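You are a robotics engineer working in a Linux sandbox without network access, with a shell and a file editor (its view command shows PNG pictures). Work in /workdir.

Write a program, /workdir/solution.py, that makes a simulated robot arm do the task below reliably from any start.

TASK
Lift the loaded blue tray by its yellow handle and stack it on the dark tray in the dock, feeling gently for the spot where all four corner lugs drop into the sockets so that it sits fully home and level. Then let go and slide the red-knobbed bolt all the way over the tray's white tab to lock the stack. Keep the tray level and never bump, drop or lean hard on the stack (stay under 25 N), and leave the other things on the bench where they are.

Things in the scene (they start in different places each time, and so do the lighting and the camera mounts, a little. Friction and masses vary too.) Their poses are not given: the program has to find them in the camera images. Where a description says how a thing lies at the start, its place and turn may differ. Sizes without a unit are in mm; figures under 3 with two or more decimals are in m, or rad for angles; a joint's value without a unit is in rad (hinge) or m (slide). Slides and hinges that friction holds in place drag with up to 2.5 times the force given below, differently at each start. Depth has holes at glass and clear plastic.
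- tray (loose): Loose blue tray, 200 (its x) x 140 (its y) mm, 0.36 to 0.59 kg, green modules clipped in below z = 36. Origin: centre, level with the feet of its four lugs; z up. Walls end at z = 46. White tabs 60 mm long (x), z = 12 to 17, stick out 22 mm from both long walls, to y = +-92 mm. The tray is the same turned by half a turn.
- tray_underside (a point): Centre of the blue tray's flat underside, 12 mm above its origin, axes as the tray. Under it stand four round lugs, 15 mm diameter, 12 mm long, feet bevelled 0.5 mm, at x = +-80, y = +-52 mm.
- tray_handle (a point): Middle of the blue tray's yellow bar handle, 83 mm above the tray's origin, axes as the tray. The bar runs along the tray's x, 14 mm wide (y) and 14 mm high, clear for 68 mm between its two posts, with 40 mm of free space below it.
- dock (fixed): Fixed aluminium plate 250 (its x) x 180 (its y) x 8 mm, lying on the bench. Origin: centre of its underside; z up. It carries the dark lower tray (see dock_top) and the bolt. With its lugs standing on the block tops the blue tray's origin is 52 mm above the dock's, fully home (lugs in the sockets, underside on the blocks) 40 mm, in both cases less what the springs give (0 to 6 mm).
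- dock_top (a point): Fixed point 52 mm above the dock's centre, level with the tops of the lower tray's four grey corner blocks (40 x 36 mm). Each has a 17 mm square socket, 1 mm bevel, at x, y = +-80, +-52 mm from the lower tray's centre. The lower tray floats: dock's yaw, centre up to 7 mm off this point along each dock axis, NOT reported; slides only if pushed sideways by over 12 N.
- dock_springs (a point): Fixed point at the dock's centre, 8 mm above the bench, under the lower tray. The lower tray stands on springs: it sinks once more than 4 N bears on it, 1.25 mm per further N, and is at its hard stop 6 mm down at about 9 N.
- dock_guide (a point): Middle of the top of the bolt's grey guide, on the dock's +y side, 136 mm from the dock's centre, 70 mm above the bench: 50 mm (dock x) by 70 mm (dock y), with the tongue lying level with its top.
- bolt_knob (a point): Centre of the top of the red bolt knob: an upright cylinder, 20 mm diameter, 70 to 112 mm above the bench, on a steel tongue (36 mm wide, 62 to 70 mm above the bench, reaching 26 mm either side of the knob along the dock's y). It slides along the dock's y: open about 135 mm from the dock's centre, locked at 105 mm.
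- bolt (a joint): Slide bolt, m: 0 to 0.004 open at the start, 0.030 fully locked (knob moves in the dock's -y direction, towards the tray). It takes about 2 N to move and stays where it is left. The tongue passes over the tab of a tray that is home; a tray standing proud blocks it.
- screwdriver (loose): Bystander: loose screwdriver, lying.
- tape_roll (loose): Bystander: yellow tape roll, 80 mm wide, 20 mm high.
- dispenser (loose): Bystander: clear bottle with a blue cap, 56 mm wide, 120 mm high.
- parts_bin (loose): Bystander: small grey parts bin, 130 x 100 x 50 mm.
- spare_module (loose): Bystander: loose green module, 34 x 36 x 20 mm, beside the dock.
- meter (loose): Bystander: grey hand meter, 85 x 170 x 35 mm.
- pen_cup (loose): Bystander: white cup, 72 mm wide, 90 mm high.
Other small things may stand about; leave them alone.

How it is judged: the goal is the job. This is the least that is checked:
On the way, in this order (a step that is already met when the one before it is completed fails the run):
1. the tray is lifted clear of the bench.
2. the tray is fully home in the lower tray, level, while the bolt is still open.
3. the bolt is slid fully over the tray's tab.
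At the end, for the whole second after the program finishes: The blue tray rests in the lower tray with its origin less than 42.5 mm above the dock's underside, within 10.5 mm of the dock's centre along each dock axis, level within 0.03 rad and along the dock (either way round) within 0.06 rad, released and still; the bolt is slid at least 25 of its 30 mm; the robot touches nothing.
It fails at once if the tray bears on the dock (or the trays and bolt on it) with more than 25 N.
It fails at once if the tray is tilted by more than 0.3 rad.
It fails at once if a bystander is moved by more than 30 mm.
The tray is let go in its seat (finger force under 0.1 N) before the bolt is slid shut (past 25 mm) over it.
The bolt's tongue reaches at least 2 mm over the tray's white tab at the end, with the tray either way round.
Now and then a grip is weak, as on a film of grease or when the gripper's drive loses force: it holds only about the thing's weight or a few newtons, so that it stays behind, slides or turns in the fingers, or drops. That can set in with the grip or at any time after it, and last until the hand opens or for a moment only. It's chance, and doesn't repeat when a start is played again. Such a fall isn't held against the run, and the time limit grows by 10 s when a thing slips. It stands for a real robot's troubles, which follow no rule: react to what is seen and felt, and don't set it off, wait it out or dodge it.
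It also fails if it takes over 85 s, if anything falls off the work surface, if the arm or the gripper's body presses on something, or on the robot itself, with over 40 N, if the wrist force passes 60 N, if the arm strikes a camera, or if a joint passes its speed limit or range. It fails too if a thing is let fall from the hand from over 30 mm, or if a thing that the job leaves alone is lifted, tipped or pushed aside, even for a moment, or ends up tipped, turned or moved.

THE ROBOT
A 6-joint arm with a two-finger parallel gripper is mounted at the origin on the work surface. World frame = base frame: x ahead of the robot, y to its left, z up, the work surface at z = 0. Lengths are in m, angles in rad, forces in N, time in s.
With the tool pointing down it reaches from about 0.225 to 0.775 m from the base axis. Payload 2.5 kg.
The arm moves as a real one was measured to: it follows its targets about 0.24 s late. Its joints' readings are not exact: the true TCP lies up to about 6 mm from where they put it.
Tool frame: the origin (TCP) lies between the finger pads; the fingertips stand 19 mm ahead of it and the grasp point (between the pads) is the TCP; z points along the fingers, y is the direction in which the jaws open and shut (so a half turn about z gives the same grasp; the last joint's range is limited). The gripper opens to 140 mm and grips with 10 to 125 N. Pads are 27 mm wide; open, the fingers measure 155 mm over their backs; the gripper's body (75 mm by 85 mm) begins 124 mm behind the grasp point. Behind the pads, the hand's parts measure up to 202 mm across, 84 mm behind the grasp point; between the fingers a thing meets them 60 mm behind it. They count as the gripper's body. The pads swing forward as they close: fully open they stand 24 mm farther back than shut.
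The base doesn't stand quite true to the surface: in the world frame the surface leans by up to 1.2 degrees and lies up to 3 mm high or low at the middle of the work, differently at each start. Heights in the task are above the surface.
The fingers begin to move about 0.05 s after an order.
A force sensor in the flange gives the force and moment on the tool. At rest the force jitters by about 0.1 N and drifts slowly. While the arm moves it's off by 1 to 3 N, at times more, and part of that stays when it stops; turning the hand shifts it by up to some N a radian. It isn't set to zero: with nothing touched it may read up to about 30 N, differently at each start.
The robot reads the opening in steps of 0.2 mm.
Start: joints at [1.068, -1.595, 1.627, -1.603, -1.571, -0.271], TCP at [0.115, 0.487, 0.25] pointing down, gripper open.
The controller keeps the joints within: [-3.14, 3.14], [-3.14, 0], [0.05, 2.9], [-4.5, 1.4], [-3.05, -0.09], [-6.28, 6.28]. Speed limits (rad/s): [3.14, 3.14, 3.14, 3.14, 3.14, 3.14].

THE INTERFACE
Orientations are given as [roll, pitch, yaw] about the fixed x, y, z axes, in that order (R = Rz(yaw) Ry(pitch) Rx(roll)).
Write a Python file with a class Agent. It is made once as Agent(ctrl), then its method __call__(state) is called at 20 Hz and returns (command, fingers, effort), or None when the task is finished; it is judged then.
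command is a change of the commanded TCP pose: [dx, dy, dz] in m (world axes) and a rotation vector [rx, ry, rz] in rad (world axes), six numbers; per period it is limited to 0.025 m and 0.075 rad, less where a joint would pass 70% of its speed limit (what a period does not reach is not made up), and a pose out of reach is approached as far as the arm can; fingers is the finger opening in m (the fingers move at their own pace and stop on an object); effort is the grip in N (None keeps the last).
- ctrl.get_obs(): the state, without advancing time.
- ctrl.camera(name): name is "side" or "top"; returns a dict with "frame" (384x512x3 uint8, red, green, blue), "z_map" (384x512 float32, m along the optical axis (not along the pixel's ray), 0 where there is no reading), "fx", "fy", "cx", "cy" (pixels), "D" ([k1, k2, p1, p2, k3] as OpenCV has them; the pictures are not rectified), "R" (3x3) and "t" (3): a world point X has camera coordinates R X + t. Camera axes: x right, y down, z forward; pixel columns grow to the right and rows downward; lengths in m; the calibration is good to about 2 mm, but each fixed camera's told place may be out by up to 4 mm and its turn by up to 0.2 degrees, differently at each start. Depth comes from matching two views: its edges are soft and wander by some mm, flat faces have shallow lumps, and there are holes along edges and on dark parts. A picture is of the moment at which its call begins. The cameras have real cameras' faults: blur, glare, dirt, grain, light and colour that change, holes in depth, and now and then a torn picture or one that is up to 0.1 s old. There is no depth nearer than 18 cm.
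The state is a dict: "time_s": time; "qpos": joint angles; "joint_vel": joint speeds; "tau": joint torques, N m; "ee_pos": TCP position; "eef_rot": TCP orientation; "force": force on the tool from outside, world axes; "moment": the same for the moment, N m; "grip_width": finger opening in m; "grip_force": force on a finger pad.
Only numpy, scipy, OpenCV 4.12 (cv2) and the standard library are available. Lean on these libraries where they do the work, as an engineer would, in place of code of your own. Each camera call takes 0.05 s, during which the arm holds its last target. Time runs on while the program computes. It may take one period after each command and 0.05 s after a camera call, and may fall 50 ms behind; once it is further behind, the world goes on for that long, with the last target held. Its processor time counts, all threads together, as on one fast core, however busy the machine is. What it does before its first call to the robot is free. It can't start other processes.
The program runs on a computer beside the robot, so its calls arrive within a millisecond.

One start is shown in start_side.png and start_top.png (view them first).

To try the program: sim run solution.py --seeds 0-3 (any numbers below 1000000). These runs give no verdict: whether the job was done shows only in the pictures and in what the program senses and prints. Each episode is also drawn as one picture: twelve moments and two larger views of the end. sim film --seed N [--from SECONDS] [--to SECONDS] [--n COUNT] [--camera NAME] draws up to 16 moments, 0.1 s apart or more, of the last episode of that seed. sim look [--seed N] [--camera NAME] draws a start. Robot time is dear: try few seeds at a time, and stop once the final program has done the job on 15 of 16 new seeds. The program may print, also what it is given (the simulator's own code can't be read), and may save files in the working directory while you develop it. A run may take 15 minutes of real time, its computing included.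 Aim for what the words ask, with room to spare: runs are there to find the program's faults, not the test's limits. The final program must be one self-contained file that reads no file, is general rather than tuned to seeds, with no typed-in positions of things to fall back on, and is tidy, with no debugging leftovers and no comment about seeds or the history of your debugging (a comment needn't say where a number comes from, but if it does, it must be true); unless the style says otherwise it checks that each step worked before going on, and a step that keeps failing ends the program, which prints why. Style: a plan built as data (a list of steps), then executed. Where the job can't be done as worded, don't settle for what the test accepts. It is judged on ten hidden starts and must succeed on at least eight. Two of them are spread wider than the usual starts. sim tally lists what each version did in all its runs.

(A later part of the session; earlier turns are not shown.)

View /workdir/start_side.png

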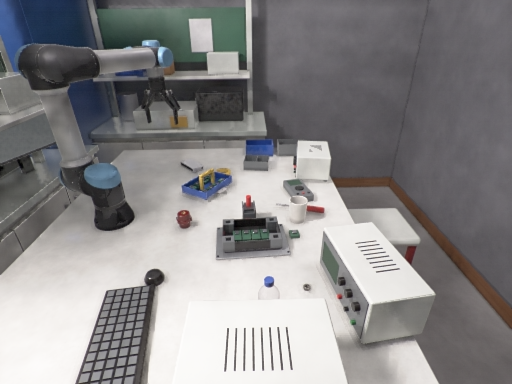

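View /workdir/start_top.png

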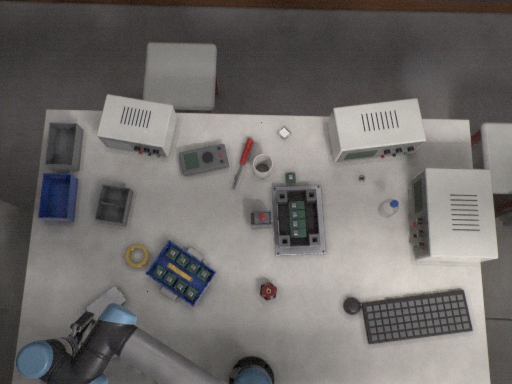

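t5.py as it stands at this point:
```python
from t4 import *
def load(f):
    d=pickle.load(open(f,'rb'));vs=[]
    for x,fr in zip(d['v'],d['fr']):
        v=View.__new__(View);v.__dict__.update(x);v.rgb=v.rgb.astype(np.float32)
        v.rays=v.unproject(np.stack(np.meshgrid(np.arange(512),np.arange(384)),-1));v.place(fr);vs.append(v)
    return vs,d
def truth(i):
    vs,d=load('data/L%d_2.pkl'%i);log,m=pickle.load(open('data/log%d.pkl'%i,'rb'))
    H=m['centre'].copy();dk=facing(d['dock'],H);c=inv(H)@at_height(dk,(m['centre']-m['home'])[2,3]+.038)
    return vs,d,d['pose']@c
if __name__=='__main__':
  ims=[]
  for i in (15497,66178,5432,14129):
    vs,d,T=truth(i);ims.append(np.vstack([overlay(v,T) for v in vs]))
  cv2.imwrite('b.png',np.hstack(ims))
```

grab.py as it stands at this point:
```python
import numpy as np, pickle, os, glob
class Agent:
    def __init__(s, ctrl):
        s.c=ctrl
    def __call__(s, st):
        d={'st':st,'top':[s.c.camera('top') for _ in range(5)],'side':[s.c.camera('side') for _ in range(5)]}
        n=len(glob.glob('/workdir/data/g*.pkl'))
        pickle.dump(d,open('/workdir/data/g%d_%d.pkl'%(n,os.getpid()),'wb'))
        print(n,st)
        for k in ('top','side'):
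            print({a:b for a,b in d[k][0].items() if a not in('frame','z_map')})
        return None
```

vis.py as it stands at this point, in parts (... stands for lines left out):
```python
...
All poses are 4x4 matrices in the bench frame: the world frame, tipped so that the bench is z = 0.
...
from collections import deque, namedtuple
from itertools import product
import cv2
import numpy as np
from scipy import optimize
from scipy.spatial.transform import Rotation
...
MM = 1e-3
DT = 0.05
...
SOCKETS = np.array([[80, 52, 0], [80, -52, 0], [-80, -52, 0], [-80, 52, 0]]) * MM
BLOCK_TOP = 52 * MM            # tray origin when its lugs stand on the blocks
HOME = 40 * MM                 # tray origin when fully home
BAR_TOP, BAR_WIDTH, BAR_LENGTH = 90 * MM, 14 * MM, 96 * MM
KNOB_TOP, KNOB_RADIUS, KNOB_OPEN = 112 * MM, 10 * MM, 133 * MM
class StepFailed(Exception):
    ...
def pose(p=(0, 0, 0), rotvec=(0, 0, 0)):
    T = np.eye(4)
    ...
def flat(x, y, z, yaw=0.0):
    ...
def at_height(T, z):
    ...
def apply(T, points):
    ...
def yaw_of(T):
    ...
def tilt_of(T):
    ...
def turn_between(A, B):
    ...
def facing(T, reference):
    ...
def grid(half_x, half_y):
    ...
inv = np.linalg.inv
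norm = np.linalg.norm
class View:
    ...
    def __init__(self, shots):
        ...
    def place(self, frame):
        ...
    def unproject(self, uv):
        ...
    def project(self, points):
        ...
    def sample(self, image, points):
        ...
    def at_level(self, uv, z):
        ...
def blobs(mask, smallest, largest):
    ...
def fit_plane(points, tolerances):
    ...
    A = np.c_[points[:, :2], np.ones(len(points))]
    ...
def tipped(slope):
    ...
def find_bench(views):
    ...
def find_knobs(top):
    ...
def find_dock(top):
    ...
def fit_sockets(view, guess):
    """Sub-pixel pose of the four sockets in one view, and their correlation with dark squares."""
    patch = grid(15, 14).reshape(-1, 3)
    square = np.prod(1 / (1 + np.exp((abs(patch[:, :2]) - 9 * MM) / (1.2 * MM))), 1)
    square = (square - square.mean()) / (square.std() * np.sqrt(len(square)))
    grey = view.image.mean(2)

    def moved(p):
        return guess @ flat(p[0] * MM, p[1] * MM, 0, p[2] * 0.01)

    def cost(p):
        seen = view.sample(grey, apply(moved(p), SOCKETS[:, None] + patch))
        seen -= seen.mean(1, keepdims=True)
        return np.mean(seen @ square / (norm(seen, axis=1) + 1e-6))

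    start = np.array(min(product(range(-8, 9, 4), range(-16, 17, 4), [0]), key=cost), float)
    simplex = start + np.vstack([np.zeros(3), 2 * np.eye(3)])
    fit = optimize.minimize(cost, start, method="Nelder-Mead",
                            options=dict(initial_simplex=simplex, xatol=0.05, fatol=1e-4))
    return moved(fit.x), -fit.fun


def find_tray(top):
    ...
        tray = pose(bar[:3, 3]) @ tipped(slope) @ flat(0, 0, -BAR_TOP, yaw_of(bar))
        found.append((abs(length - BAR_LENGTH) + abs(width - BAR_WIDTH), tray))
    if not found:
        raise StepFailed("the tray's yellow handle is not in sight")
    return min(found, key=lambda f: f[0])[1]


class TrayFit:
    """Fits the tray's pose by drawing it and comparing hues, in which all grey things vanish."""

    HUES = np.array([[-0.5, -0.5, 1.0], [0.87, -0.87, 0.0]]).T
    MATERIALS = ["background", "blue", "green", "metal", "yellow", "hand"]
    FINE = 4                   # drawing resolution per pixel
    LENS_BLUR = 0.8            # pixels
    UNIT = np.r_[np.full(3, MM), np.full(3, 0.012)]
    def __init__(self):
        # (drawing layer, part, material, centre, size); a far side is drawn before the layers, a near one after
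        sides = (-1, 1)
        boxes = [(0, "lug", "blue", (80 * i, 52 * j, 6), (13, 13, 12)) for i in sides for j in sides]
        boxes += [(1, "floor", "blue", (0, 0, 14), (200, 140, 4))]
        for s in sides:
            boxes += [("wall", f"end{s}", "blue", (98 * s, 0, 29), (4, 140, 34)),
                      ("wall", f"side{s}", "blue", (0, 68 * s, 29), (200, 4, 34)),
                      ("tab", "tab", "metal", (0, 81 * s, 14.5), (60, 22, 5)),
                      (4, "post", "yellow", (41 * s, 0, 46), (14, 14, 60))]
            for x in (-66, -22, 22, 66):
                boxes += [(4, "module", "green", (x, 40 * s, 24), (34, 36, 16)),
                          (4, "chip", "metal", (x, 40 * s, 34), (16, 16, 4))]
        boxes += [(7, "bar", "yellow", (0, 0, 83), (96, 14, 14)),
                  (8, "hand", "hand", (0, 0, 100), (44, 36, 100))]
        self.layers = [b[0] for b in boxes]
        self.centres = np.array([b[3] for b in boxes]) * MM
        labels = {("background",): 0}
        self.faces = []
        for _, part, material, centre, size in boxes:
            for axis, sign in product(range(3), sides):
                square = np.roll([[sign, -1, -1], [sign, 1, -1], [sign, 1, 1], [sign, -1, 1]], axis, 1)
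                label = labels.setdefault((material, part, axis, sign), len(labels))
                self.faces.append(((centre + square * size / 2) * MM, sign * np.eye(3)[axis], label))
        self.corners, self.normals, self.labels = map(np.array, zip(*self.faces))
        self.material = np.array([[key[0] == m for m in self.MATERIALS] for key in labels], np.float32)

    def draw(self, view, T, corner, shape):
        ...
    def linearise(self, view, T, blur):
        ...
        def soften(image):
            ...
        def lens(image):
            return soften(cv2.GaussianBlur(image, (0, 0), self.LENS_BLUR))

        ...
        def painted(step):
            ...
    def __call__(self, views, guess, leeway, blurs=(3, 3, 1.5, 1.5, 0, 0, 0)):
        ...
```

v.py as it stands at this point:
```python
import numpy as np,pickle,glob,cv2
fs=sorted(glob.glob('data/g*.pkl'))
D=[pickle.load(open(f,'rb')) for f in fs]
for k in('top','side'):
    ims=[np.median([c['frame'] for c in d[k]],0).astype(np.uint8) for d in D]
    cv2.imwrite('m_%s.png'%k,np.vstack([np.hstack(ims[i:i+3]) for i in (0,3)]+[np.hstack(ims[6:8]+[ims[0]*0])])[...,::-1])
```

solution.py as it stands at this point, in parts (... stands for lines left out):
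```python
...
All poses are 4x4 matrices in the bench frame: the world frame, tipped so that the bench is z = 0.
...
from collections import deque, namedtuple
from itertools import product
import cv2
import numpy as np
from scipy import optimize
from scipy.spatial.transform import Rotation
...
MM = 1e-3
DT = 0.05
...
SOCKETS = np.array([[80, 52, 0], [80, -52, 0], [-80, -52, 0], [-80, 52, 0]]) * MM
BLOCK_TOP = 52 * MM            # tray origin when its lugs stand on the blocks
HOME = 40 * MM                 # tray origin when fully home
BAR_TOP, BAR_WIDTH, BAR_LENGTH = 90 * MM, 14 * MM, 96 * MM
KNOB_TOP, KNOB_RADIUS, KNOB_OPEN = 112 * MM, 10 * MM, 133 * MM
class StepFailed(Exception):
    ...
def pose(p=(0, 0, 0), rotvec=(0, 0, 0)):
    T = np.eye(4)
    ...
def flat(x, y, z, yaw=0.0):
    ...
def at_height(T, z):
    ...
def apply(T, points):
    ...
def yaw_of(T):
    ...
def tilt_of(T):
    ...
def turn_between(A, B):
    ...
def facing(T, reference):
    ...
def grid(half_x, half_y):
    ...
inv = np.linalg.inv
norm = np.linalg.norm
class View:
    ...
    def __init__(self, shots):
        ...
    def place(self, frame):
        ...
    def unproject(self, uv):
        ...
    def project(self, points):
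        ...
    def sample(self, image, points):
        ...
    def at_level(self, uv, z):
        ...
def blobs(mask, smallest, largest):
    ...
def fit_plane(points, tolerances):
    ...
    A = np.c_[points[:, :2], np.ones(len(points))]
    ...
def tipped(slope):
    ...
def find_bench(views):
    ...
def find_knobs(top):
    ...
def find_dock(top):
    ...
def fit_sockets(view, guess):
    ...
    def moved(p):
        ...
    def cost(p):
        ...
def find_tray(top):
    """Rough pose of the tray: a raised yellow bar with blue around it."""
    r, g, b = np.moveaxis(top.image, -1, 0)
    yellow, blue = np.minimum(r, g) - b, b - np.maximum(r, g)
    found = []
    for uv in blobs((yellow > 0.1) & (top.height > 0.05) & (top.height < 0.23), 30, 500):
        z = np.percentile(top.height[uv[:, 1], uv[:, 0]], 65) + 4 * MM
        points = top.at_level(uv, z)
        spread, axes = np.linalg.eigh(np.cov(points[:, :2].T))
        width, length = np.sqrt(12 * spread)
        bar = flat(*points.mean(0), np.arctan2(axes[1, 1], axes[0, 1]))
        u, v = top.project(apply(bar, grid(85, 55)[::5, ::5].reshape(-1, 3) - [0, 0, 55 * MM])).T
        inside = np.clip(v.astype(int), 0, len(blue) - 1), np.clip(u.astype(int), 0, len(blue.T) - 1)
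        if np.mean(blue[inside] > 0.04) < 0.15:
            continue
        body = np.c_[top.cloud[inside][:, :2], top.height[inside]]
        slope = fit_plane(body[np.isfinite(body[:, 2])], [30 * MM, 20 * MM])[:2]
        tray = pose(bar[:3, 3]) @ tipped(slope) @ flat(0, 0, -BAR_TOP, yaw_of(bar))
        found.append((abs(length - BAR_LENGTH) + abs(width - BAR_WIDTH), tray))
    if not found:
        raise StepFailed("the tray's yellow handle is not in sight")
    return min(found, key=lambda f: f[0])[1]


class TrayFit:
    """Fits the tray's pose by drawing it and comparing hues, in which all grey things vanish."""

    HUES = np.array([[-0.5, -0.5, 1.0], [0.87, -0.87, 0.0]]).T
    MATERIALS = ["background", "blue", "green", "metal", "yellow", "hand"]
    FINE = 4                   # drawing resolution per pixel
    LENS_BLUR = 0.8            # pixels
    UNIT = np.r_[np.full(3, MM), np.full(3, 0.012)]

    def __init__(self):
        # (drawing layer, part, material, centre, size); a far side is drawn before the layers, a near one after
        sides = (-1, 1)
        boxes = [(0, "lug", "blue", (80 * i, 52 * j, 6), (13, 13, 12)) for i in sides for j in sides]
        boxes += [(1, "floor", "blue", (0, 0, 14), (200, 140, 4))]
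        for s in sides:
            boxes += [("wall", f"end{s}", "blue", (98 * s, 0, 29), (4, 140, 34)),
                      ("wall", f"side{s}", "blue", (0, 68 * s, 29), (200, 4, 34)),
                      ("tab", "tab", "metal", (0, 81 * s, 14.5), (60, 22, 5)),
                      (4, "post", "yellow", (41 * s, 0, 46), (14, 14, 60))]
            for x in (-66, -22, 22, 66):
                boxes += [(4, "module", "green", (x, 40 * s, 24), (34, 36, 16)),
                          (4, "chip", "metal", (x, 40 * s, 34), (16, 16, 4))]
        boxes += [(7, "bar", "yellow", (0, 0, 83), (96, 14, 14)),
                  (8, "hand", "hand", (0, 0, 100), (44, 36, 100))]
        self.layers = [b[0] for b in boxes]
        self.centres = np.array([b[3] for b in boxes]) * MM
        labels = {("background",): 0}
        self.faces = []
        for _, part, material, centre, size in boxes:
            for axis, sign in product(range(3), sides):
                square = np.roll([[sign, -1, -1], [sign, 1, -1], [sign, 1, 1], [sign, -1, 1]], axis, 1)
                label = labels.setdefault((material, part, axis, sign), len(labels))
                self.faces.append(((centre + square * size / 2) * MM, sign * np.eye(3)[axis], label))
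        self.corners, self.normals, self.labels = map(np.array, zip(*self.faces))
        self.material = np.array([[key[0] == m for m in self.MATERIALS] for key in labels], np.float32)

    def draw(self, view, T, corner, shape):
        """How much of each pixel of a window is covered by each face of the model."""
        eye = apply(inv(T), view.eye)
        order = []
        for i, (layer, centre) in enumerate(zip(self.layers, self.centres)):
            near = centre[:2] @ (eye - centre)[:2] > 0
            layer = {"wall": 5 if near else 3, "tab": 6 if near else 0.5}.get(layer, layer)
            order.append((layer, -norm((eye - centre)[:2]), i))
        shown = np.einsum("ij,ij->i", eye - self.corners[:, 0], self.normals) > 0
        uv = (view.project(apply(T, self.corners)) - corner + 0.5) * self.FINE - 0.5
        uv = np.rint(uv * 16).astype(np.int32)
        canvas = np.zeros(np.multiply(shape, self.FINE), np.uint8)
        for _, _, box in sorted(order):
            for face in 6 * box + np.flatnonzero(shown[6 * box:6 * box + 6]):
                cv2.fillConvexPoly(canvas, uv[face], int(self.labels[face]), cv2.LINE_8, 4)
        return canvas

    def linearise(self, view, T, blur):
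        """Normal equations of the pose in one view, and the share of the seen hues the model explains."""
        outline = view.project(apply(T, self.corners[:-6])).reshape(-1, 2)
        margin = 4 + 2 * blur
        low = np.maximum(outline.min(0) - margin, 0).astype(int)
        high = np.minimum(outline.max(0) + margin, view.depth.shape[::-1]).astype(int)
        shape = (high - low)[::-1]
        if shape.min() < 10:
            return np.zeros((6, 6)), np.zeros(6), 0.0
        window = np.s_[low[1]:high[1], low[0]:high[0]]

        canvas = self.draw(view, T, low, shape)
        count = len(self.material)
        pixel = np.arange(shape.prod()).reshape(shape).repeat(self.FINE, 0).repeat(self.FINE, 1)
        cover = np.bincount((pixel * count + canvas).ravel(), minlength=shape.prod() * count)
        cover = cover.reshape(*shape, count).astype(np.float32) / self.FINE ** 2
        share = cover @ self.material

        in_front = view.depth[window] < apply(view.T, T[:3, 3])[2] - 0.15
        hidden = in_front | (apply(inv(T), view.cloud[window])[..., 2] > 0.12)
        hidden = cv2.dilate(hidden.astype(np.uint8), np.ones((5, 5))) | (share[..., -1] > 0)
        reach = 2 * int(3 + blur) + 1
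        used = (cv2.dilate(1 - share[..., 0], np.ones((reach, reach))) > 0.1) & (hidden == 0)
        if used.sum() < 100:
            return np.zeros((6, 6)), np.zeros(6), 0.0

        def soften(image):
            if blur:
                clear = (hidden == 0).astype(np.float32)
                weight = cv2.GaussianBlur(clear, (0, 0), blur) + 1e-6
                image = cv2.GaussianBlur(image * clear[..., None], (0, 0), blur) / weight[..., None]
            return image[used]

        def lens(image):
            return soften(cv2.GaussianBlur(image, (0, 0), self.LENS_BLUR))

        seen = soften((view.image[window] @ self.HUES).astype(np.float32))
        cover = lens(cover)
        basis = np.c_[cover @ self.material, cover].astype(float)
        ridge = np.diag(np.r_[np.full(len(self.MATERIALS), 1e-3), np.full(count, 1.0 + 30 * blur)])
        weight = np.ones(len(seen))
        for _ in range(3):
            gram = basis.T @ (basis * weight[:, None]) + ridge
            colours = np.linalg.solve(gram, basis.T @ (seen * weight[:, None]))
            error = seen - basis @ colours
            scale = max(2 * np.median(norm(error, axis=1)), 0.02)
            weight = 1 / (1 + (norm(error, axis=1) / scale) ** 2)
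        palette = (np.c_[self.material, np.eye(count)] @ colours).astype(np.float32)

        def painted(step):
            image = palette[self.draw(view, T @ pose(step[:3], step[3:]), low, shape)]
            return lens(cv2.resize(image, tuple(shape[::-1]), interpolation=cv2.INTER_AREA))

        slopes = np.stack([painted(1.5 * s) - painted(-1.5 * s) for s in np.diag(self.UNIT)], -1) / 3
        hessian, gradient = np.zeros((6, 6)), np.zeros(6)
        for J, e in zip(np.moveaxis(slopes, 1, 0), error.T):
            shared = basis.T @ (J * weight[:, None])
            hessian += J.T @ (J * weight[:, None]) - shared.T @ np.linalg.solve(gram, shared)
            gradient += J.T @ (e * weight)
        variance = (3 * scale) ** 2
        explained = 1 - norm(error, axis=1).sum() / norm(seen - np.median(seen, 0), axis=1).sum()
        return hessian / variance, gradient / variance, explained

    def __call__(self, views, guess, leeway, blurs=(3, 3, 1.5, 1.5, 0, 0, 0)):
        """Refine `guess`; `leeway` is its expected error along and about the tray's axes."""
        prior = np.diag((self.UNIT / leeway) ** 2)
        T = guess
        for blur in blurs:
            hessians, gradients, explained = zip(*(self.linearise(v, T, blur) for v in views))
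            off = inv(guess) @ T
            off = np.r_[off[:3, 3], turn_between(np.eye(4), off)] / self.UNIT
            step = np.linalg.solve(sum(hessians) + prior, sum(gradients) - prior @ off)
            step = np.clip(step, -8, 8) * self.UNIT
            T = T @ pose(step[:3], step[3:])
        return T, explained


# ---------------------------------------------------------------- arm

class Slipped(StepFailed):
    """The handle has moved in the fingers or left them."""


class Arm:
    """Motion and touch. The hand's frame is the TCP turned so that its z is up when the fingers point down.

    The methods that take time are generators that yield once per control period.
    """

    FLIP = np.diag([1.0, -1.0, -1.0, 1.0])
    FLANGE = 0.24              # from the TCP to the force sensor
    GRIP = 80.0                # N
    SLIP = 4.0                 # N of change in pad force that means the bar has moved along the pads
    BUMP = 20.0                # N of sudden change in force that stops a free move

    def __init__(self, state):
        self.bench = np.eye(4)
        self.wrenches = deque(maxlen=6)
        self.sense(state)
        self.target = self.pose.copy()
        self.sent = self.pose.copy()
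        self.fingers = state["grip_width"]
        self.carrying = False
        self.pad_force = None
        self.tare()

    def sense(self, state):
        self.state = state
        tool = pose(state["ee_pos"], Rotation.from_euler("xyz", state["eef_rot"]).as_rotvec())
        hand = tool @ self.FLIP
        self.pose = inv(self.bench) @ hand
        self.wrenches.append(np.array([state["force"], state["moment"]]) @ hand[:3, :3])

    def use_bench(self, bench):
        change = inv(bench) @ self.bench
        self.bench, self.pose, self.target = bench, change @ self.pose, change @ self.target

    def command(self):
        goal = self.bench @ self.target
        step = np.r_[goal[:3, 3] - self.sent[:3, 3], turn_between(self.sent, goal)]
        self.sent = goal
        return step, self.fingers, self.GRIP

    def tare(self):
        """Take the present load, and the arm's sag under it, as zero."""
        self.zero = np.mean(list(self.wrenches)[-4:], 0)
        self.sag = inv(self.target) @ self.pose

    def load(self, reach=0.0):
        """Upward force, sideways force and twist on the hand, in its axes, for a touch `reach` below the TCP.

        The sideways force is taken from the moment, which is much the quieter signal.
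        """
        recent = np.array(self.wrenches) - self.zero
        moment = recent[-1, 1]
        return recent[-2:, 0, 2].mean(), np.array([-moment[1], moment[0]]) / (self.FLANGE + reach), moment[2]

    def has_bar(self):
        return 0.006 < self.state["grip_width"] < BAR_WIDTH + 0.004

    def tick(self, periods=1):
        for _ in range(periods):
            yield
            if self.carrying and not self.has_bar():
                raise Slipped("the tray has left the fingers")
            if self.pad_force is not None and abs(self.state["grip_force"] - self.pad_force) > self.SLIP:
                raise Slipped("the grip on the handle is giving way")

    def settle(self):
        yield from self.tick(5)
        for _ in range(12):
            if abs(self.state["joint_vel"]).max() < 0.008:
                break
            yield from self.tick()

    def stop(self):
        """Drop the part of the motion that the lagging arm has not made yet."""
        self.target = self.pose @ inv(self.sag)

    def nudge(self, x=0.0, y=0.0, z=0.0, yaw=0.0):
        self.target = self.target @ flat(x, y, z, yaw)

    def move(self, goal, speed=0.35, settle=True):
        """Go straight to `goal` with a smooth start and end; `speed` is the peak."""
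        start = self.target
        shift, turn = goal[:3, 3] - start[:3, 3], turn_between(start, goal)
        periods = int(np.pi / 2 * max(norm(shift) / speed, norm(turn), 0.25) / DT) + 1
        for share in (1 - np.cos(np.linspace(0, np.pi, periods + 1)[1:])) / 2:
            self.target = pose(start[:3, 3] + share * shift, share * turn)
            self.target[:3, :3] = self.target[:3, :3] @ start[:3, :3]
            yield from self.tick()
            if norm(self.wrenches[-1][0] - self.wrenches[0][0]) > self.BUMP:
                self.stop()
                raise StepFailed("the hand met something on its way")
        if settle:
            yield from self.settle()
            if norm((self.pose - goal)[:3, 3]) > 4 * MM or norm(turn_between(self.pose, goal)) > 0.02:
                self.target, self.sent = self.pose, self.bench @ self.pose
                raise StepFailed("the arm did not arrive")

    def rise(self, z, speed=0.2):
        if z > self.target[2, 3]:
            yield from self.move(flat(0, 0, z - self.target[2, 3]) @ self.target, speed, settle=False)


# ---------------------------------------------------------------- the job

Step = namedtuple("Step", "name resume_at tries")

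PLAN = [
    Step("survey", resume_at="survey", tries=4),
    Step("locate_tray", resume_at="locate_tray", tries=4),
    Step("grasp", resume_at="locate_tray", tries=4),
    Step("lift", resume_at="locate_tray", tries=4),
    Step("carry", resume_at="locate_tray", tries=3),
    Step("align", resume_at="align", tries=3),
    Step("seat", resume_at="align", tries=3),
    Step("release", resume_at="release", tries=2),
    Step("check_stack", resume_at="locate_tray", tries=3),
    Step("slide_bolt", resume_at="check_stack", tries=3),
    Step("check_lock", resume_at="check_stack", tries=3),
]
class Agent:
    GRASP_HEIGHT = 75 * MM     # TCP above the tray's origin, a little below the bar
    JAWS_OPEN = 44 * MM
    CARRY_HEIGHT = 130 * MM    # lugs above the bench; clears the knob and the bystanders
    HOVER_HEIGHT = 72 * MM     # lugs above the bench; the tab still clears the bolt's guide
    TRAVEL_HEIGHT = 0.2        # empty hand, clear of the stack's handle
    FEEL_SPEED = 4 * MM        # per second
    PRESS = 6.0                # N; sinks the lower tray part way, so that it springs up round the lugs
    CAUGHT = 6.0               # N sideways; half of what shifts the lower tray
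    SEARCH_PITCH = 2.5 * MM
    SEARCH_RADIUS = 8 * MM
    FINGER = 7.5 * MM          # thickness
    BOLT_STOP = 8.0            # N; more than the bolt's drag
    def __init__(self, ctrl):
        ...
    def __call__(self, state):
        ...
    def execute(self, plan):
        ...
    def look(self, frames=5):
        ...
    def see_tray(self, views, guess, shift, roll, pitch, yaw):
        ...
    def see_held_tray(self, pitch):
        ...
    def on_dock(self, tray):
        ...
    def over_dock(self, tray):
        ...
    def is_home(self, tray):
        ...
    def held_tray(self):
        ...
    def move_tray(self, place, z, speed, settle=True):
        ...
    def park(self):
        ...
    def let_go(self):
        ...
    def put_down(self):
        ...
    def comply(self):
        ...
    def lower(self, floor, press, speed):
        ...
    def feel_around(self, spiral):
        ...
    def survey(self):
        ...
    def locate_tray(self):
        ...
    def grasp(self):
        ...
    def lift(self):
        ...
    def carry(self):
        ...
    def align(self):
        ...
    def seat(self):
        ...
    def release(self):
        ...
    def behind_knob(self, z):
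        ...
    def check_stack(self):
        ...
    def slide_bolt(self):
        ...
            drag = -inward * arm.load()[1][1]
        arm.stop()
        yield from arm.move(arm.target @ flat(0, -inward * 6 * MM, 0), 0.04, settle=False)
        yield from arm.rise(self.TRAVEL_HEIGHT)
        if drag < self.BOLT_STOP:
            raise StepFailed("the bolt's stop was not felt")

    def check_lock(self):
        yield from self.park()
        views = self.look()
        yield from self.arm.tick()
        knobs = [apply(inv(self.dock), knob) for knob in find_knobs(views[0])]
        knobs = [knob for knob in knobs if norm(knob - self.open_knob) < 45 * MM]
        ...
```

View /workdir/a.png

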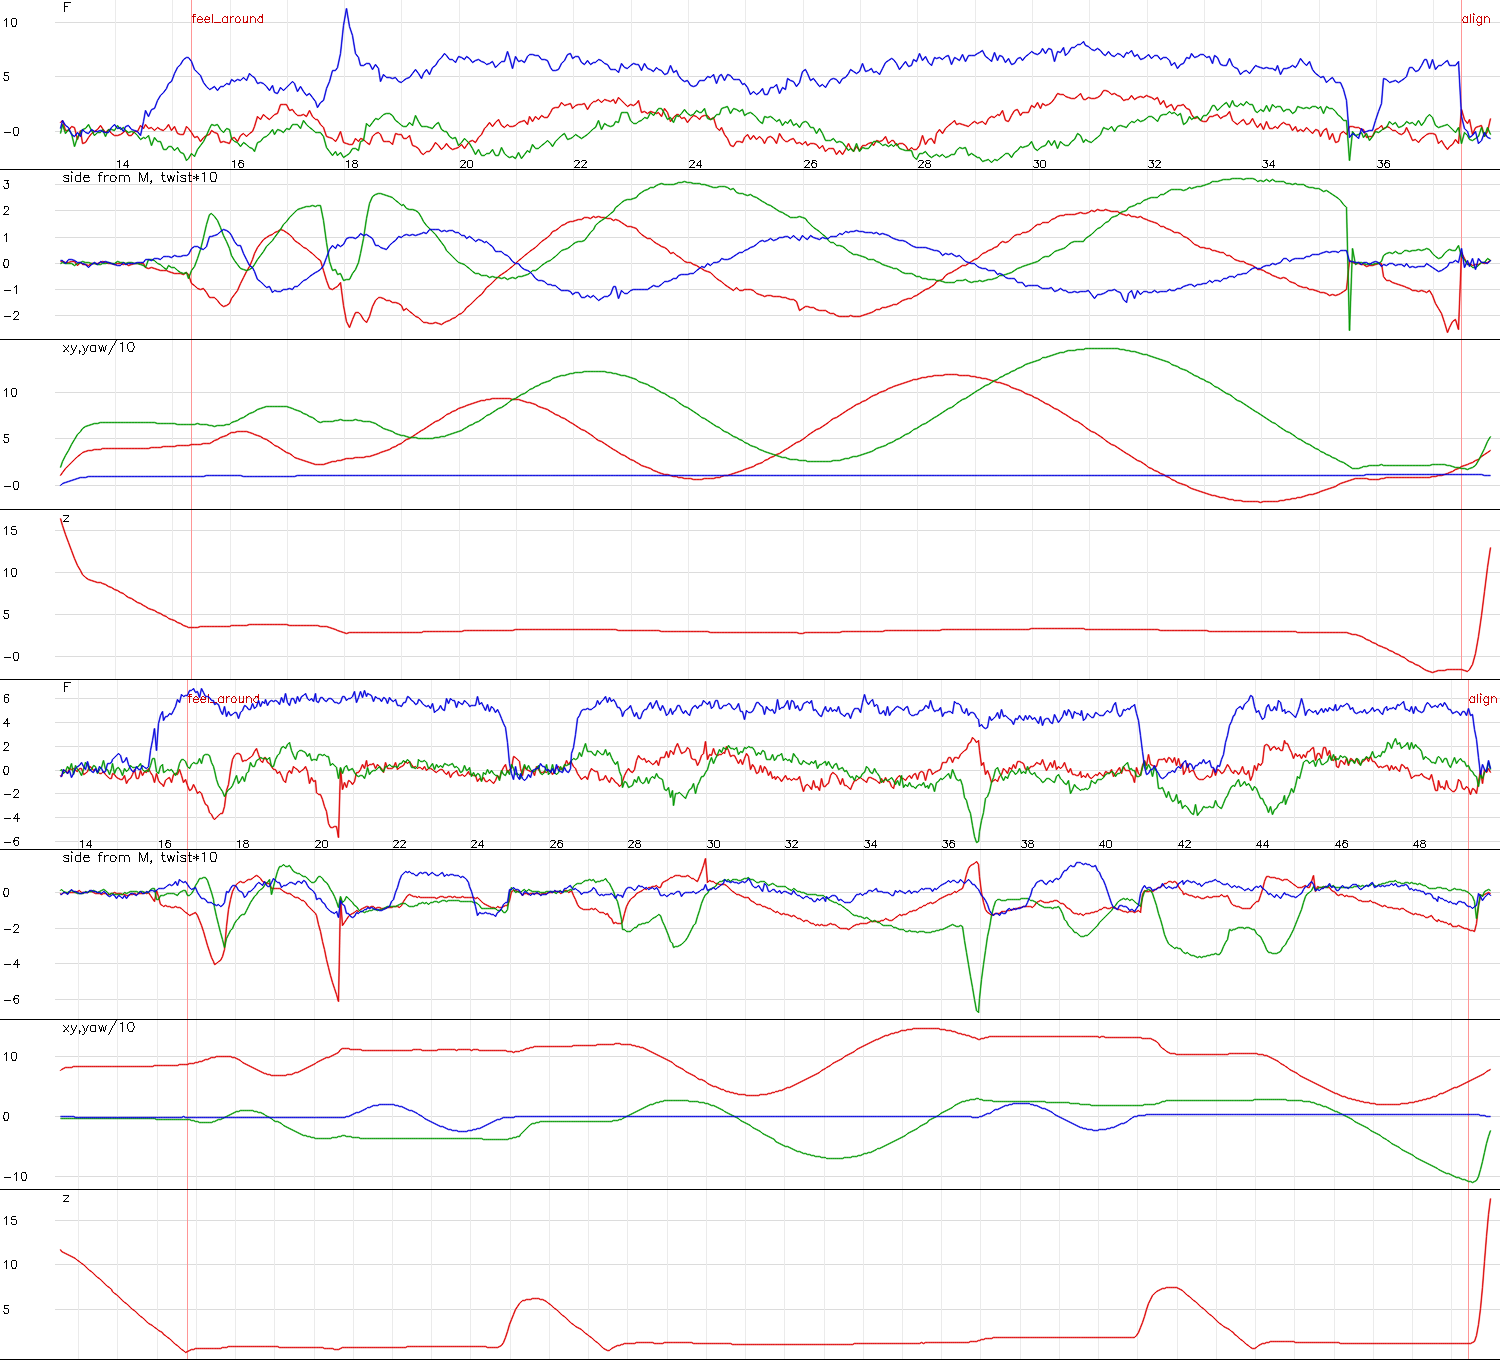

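```bash
cd /workdir; cat > t7.py <<'E'
from t5 import *
import re,vis,inspect
src=open('vis.py').read()
src=src[src.index('class TrayFit'):]
for a,b in [('(0, 0, 14), (200, 140, 4)','(0, 0, 12+P["fl"]/2), (200, 140, P["fl"])'),('(98 * s, 0, 29), (4, 140, 34)','((100-P["w"]/2) * s, 0, 29), (P["w"], 140, 34)'),('(0, 68 * s, 29), (200, 4, 34)','(0, (70-P["w"]/2) * s, 29), (200, P["w"], 34)'),
 ('(x, 40 * s, 24), (34, 36, 16)','(x*P["px"]/22, P["py"] * s, (P["mz"]+12+P["fl"])/2), (P["mx"], P["my"], P["mz"]-12-P["fl"])'),('(x, 40 * s, 34), (16, 16, 4)','(x*P["px"]/22, P["py"] * s, P["mz"]+P["ch"]/2), (P["c"], P["c"], P["ch"])'),
 ('(41 * s, 0, 46), (14, 14, 60)','((34+P["pw"]/2) * s, 0, 46), (P["pw"], P["pd"], 60)'),('(96, 14, 14)','(68+2*P["pw"], 14, 14)'),('self.LENS_BLUR','P["b"]')]:
    assert a in src,a;src=src.replace(a,b)
P=dict(fl=4,w=4,px=22,py=40,mz=32,mx=34,my=36,ch=4,c=16,pw=14,pd=14,b=.8)
exec(src)
cases=[]
for i in (15497,66178,5432,14129,34898,21083):
    for f in sorted(glob.glob('data/L%d_*.pkl'%i)):
        vs,d=load(f)
        if d['ph']=='check_lock': cases.append([vs,at_height(d['dock'],.039)])
L=np.array([.01,.01,.01,.002,.002,.02])
def ev():
    F=TrayFit();F.UNIT=F.UNIT;return np.mean([[F.linearise(v,T,0)[2] for v in vs] for vs,T in cases],0)
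for rnd in range(2):
    F=TrayFit()
    for c in cases:c[1]=F(c[0],c[1],L,(0,0,0,0))[0]
    for k in P:
        st=.15 if k=='b' else .5 if k in('px','py') else 1;p0=P[k];r={}
        for j in(-2,-1,0,1,2):
            P[k]=p0+j*st
            if P[k]>0:r[P[k]]=ev()
        P[k]=max(r,key=lambda x:r[x].sum());print(k,P[k],np.array(list(r.values())).T*100)
E
OMP_NUM_THREADS=1 python3 t7.py | tail -24
cat > grab.py <<'E'
import numpy as np, pickle, os
class Agent:
    def __init__(s, ctrl): s.c=ctrl
    def __call__(s, st):
        d={k:[s.c.camera(k) for _ in range(5)] for k in('top','side')}
        i=int(abs(d['top'][0]['t'][0])*1e6)%100000;print('id',i)
        pickle.dump(d,open('/workdir/data/g_%d.pkl'%i,'wb'))
E
sim run grab.py --seeds 8-39 | grep -E "^seed|id" | paste - - | awk '{print $2,$NF}' | tr '\n' ' '
```

```text
fl 5 [[73.4 73.4 73.4 73.4 73.3]
 [79.7 79.9 80.  80.  79.9]]
w 6 [[72.8 73.  73.4 73.7 73.9]
 [80.  80.1 80.  79.8 79.4]]
px 22.0 [[70.4 72.6 73.7 72.7 70.8]
 [78.4 79.4 79.8 79.5 78.6]]
py 39.0 [[73.5 73.8 73.7 73.3 72.7]
 [79.7 79.7 79.8 79.8 79.7]]
mz 30 [[73.5 73.6 73.8 73.8 73.8]
 [80.1 80.  79.7 79.4 78.9]]
mx 37 [[72.7 73.3 73.6 73.9 73.8]
 [80.2 80.1 80.  79.8 79.7]]
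my 39 [[73.  73.5 73.9 74.  74. ]
 [79.9 79.9 79.8 79.8 79.7]]
ch 8 [[73.9 74.  74.  74.  74. ]
 [79.7 79.7 79.8 79.8 79.8]]
c 16 [[73.9 74.  74.  74.  73.9]
 [79.8 79.8 79.8 79.8 79.8]]
pw 11 [[74.  74.1 74.  73.6 73.1]
 [79.4 79.9 79.8 79.1 78. ]]
pd 14 [[74.  74.1 74.1 74.2 74.2]
 [79.9 79.9 79.9 79.9 79.9]]
b 0.9500000000000001 [[74.9 74.9 74.2 73.  71.4]
 [77.3 78.9 79.9 80.3 80.2]]
8: 32319 9: 8856 10: 23696 11: 49023 12: 35120 13: 51300 14: 45711 15: 43382 16: 7352 17: 57865 18: 36323 19: 33761 20: 40929 21: 5745 22: 34100 23: 18930 24: 66719 25: 43250 26: 40842 27: 27606 28: 22416 29: 40718 30: 51820 31: 12029 32: 56678 33: 29752 34: 9007 35: 34290 36: 1506 37: 44391 38: 17210 39: 8077
```

```bash
cd /workdir; python3 - <<'E'
def sub(f,pairs):
    s=open(f).read()
    for a,b in pairs:
        assert s.count(a)==1,(a,s.count(a));s=s.replace(a,b)
    open(f,'w').write(s)
sub('vis.py',[('(98 * s, 0, 29), (4, 140, 34)','(97.5 * s, 0, 29), (5, 140, 34)'),('(0, 68 * s, 29), (200, 4, 34)','(0, 67.5 * s, 29), (200, 5, 34)'),
('(41 * s, 0, 46), (14, 14, 60)','(40 * s, 0, 46), (12, 14, 60)'),('(96, 14, 14)','(92, 14, 14)'),('96 * MM','92 * MM'),
('(x, 40 * s, 24), (34, 36, 16)','(x, 39.5 * s, 23.5), (36, 38, 15)'),('(x, 40 * s, 34), (16, 16, 4)','(x, 39.5 * s, 33.5), (16, 16, 5)'),
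('''    grey = view.image.mean(2)
''','''    grey = view.image.mean(2)
    sight = view.eye - guess[:3, 3]
    if sight[2] > 2 * norm(sight[:2]):      # from above, the dark patch is the part of the floor in sight
        patch = patch - [0, 0, 5 * MM]
''')])
E
cat > t8.py <<'E'
from t5 import *
L=np.array([.015,.015,.015,.015,.015,.1]);ims=[]
for f in sorted(glob.glob('data/g*.pkl')):
    d=pickle.load(open(f,'rb'))
    vs=[View(d[k]) for k in('top','side')];B=find_bench(vs)
    for v in vs:v.place(B)
    try:
        T,k=find_dock(vs[0]);(T1,c1),(T2,c2)=[fit_sockets(v,T) for v in vs];vs[1].place(B@T2@inv(T1))
        G=find_tray(vs[0]);X,ex=F(vs,at_height(G,0),L)
    except Exception as e: print(f,e);continue
    t=vs[0];r,g,b=np.moveaxis(t.image,-1,0)
    red=t.sample(r-np.maximum(g,b),k[None,None])[0,0];ye=t.sample(np.minimum(r,g)-b,apply(X,[[[0,0,.09]]]))[0,0]
    print(f[5:12],p6(T1)[[0,1,5]],'%.2f %.2f'%(c1,c2),p6(inv(T1)@T2)[[0,1,5]],apply(inv(T1),k)[:2]*1e3,len(find_knobs(t)),'| %.2f %.2f'%(red,ye),p6(X),p6(inv(X)@G)[[0,1,2,5]],int(tilt_of(G)*1e3),np.array(ex)*100)
    ims.append((t.image[100:330,90:400,::-1]*200).clip(0,255).astype(np.uint8))
cv2.imwrite('a.png',np.vstack([np.hstack(ims[i:i+6]) for i in range(4,40,6)]))
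print('hover truth');L=np.array([.012]*3+[.004,.01,.02])
for i in (15497,66178,5432,14129):
  fs=[(f,)+load(f) for f in sorted(glob.glob('data/L%d_*.pkl'%i))];v0=fs[0][1];B=fs[1][2]['fr']
  for v,b in zip(v0,B):v.place(b)
  dk=fs[1][2]['dock'];S=[fit_sockets(v,dk)[0] for v in v0]
  vs,d=[(v,d) for f,v,d in fs if d['ph']=='check_lock'][0]
  for v,b,s in zip(vs,B,S):v.place(b@s@inv(dk))
  print(p6(inv(dk)@S[0]),p6(inv(dk)@F(vs,at_height(dk,.04),L)[0]))
E
OMP_NUM_THREADS=1 python3 t8.py
```

View /workdir/a.png

```text
g0_882. [ 438.6 -138.4 -289.7] 0.97 0.97 [ 0.1 -0.5 -0.4] [ -1.3 126. ] 1 | 0.63 0.52 [ 559.5  208.4    0.9    2.3    6.1 2587.2] [-0.5 -2.1 -8.8  0.6] 18 [62.1 73.3]
g1_884. [ 500.7 -278.1 -245.7] 0.96 0.97 [3.4 0.6 1.3] [  1.7 131.4] 2 | 0.51 0.47 [  388.4   238.9    -2.     22.3    -4.8 -2972.2] [-0.4 -2.6 -8.  -4.2] 12 [72.6 78.1]
g2_886. [ 465.  -240.4   50.2] 0.97 0.92 [ 4.8 -6.2 -3. ] [ -4.2 139.7] 2 | 0.56 0.44 [ 513.1  259.4   -1.5    7.8    9.2 1226.2] [  0.2  -2.5 -11.7   7.7] 22 [67.  63.5]
g3_883. [ 529.3 -152.3  269.6] 0.96 0.93 [-1.3 -5.8 -4.2] [ -2.4 139.4] 1 | 0.49 0.42 [ 445.6  233.4   -1.     7.3   12.  1927.5] [-1.2 -2.3 -9.5  7.4] 10 [76.7 74. ]
g4_3298 [ 548.  -159.8 -130.5] 0.97 0.97 [-0.5 -0.3  1.7] [  5.8 125.2] 2 | 0.52 0.42 [ 361.8  227.2    0.6    1.9   15.2 1451.5] [ -0.6  -0.2 -13.5  10.7] 8 [70.5 71.1]
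g5_3301 [ 469.6 -157.2  -73.8] 0.96 0.94 [-2.8 11.1 -0.4] [ -2.8 140.5] 3 | 0.63 0.51 [  553.6   329.6     1.3     5.8    -5.7 -2845.7] [ -3.5  -1.9 -13.4  -2.2] 8 [71.  75.4]
g6_3295 [ 539.9 -141.3 -252.5] 0.97 0.94 [0.1 1.9 4.6] [ -6.1 130.9] 3 | 0.63 0.47 [  451.7   182.8     1.2    -0.5     4.6 -2415.8] [  1.5   2.4 -11.6 -19.9] 22 [77.  72.4]
g7_3304 [ 551.3 -161.1 -163.5] 0.97 0.96 [-3.4  0.4 -1.1] [ -5.9 134.1] 1 | 0.61 0.46 [449.3 307.2   0.2  -7.9   4.6 921.3] [ -4.8   1.1 -13.3  10.1] 33 [72.1 74.6]
g_12029 [ 505.4 -277.1  -15.4] 0.95 0.98 [-7.9 -5.4 -1.5] [ -7.6 136.6] 2 | 0.68 0.53 [ 429.3  119.4   -1.     8.6    4.1 2351.4] [ -4.8  -2.1  -8.2 -31.6] 18 [76.  80.5]
g_1506. [ 580.4 -201.2  -58.1] 0.98 0.96 [-0.6 12.8  0.8] [  2.5 139.8] 1 | 0.49 0.47 [ 535.6  140.9    0.5    0.2    7.2 2054.8] [-2.5 -2.4 -9.5 -4. ] 25 [73.8 75.6]
g_17210 [ 498.8 -296.3   81.3] 0.96 0.97 [-6.2  4.2 -5. ] [  0.  136.2] 1 | 0.54 0.50 [ 515.5  242.9    0.6    3.2   17.4 1563. ] [  2.8  -3.1 -12.4   0.6] 14 [73.  81.4]
g_18930 [ 523.3  -70.2 -234.3] 0.99 0.96 [-5.2  1.3  3.6] [ -4.9 133.8] 5 | 0.54 0.47 [ 423.8  226.9   -0.8    9.7   12.3 1901.2] [-1.1 -2.5 -9.7 13. ] 18 [71.9 80.5]
g_22416 [ 636.8 -117.4 -277.8] 0.99 0.96 [-0.5 -2.6 -5.4] [ -2.8 129.6] 2 | 0.64 0.39 [ 354.7  263.3   -0.6   14.3    8.1 1436. ] [  1.3   2.5 -10.8   0.9] 36 [74.7 81.1]
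g_23696 [ 469.5 -283.8 -209.6] 0.96 0.96 [2.3 7.5 2.8] [ -0.2 126.3] 1 | 0.52 0.53 [ 435.3  193.8    1.4    5.1    5.2 3109.9] [  0.9  -1.  -12.4  25.2] 21 [75.7 75. ]
g_27606 [ 459.4 -324.2 -105.4] 0.97 0.96 [-6.3  1.3 -3.9] [  1.4 128.6] 1 | 0.64 0.49 [ 451.   368.9    0.1    6.5   10.6 2003.8] [ 5.5 -2.9 -8.9 -1.2] 36 [76.4 79. ]
g_29752 [ 548.  -151.6 -148.3] 0.96 0.97 [ 0.1 -2.  -1.8] [  3.1 134.4] 2 | 0.60 0.56 [  448.6   371.9    -0.5    10.9     2.  -2605.2] [-1.9  1.3 -9.9 -2.5] 33 [78.8 80.1]
g_32319 [ 489.9 -210.6  171.2] 0.97 0.98 [ 0.6 -1.2  0.3] [  5.3 135.5] 1 | 0.55 0.46 [ 649.4   96.8   -0.2   -0.8    9.2 2029. ] [  0.7  -1.7 -13.3   1.3] 4 [75.8 75.1]
g_33761 [ 408.8 -143.4 -260.6] 0.98 0.97 [-0.3 -8.  -1.8] [  2.  125.7] 2 | 0.50 0.43 [  502.2   286.1    -0.2    16.      0.9 -3030. ] [ -0.5  -1.9 -10.1  19.9] 13 [76.5 86.6]
g_34100 [ 437.9 -185.2   89.1] 0.89 0.96 [1.6 3.4 0.3] [  5.1 131.7] 2 | 0.55 0.44 [  631.7   314.2     1.4     6.8     8.  -2941.7] [ -3.8   0.4 -10.9  28.7] 9 [74.8 85.3]
g_34290 [ 598.3 -270.9  268.9] 0.96 0.96 [-4.7 -3.6 -2.8] [ -5.5 128.5] 1 | 0.52 0.37 [392.5 241.4  -2.    7.6   0.8 878.7] [-1.9 -0.3 -9.6  0.3] 20 [74.  80.8]
g_35120 [ 533.3  -96.7 -194.5] 0.97 0.96 [-1.7 -5.4  2.6] [ -7.4 130.3] 1 | 0.56 0.45 [ 531.5  367.8   -0.7    3.3    4.3 1189.1] [ -4.2  -1.7 -11.    0.2] 26 [77.8 79.8]
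g_36323 [ 445.6 -248.3 -254.4] 0.96 0.90 [-0.4  2.9 -3.1] [ -0.8 139.2] 1 | 0.52 0.55 [ 497.7  352.5    2.4    4.4   12.5 1418.3] [  2.2  -2.  -12.6  11.9] 7 [77.7 74.6]
g_40718 [ 597.4 -112.7 -137.8] 0.96 0.96 [-0.6  2.9 -3.5] [  5.4 135.2] 1 | 0.61 0.51 [  554.6   250.3     1.3    -0.9     1.  -2400.1] [  2.4   0.3 -14.  -10.2] 36 [68.8 71. ]
g_40842 [ 466.8 -163.4  124.2] 0.97 0.96 [ 3.4 -7.3  6.2] [ -1.5 137.9] 1 | 0.67 0.49 [ 422.7  283.4   -1.5   -0.4   18.5 1849.6] [  3.3   2.7 -10.5 -21.8] 23 [78.8 77. ]
g_40929 [ 556.2 -306.2   15.2] 0.96 0.96 [-1.2 -1.8  1.3] [ -3.7 134.8] 2 | 0.51 0.50 [ 402.5  216.7   -2.5   15.8   14.2 1333.4] [-2.9 -2.7 -8.2 11.8] 23 [76.6 79. ]
g_43250 [ 437.  -329.1  -76.8] 0.98 0.97 [ 2.8  9.  -4.9] [  4.6 136.7] 2 | 0.64 0.46 [ 417.5  223.9    2.9   10.1    1.2 2453.8] [  0.9  -2.2 -10.9   6.7] 12 [73.8 82. ]
g_43382 [ 428.8  -96.5 -272. ] 0.98 0.95 [ 5.  -7.1 -2.4] [ -0.5 125. ] 1 | 0.53 0.48 [ 412.4  208.7   -1.6    7.7    3.7 2201.5] [  2.4  -0.1 -13.1 -38.4] 26 [78.4 67.6]
g_44391 [519.7 -87.7 122.9] 0.96 0.96 [-4.  -3.1 -3.2] [  3.8 136.9] 1 | 0.67 0.51 [ 427.9  329.7   -0.4    5.5    3.1 2302.9] [-3.1 -0.2 -7.4 20.5] 24 [59.  77.4]
g_45711 [ 502.8 -172.9  218.2] 0.99 0.97 [-4.2 -8.7  1.3] [ -0.2 131.9] 3 | 0.54 0.39 [ 421.5  368.1   -1.8   -0.4   18.1 1430.2] [  1.8  -1.8 -10.4 -15.7] 20 [74.2 81. ]
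g_49023 [ 481.9 -153.  -284.7] 0.97 0.97 [ 5.7 -1.2  7. ] [ -7.4 131.6] 1 | 0.46 0.45 [ 558.2  298.7   -0.4   -9.2   13.2 1775.7] [  1.2   3.7 -12.  -13. ] 47 [78.7 82.9]
g_51300 [ 629.4 -142.8 -143.2] 0.97 0.97 [-6.9 -3.2 -4. ] [ -7.7 127.7] 2 | 0.57 0.38 [ 348.9  352.1    1.7    4.4    7.6 1254.2] [  3.9   1.6 -11.9 -20.1] 16 [68.3 72.7]
g_51820 [ 591.1 -234.4   58.4] 0.98 0.97 [ 4.9 -1.1 -0.3] [  0.6 133.4] 1 | 0.60 0.48 [ 421.5  207.3    0.3    9.2    5.6 2404. ] [ -1.8  -7.5 -10.7 -35.5] 59 [78.4 81.8]
g_56678 [ 445.  -158.  -107.2] 0.97 0.97 [-0.3  0.3  1.6] [ -5.8 134.2] 1 | 0.47 0.44 [ 542.2  230.     0.3   16.8   -1.3 2660.5] [ 1.7 -0.4 -8.9 -3.9] 10 [68.8 82.8]
g_5745. [ 680.6 -134.  -245.8] 0.97 0.97 [-9.7 -4.7 -4.3] [ -8.1 132. ] 2 | 0.52 0.41 [ 482.1  328.6    0.4   13.1    3.7 1438.3] [-4.6 -2.7 -9.8  5.9] 36 [77.3 80.2]
g_57865 [ 516.6 -226.2  -82.4] 0.95 0.98 [ 5.9 -1.7  2.1] [ -5.  140.8] 2 | 0.62 0.49 [  443.2   286.2     0.8    16.4    -6.5 -2634.2] [ -1.2  -0.5 -12.   13.5] 14 [77.4 71.1]
g_66719 [ 596.1 -245.4    6.9] 0.95 0.98 [  1.  -13.8  -0.5] [ -4.8 128.1] 2 | 0.58 0.52 [  452.5   262.9    -0.2     6.     -1.1 -2711.7] [  0.2  -1.5 -13.7  -8.7] 13 [74.8 73.3]
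g_7352. [ 639.7 -150.9  -92.5] 0.98 0.97 [ 2.9  5.4 -0.2] [  5.  130.7] 1 | 0.61 0.53 [  483.6   230.2     0.7    14.7     1.  -2746.6] [ 1.  -1.7 -9.2  5.7] 8 [72.8 82.9]
g_8077. [ 647.  -143.9 -115.9] 0.93 0.96 [ 3.9 -2.1 -2.9] [ -7.6 129.2] 2 | 0.36 0.43 [ 508.2  210.4   -1.1    4.    12.3 1065.1] [-0.5  0.8 -8.7 20.3] 17 [76.4 79.9]
g_8856. [ 578.4 -198.2  164.9] 0.96 0.97 [-7.7  1.1  1.6] [  5.6 134.6] 1 | 0.51 0.43 [ 547.   182.6    2.    13.5   -4.6 2882.3] [ -0.4  -1.4 -12.8  -1.7] 17 [71.8 79.5]
g_9007. [ 582.7 -197.9   91.5] 0.98 0.96 [ 2.1  0.2 -6. ] [ -1.7 125.9] 2 | 0.64 0.43 [ 419.6  245.6   -0.6    9.6   11.2 1464. ] [ -2.1  -1.8 -11.7 -23.5] 5 [77.2 81.7]
hover truth
[ 0.8 -0.3  0.   0.   0.   0.2] [ -0.2   0.4 -13.1  -0.3  -0.9  -3. ]
[ 0.7 -0.9  0.   0.   0.   0.4] [  0.1  -1.4 -12.7  -1.2  -3.9  -0.5]
[ 0.9 -0.7  0.   0.   0.   0.1] [ -0.6  -0.1 -13.5  -2.2   0.9  -3.1]
[ 0.6 -0.8  0.   0.   0.   0.4] [ -0.5   0.7 -13.8  -0.7  -1.8   1.3]
```

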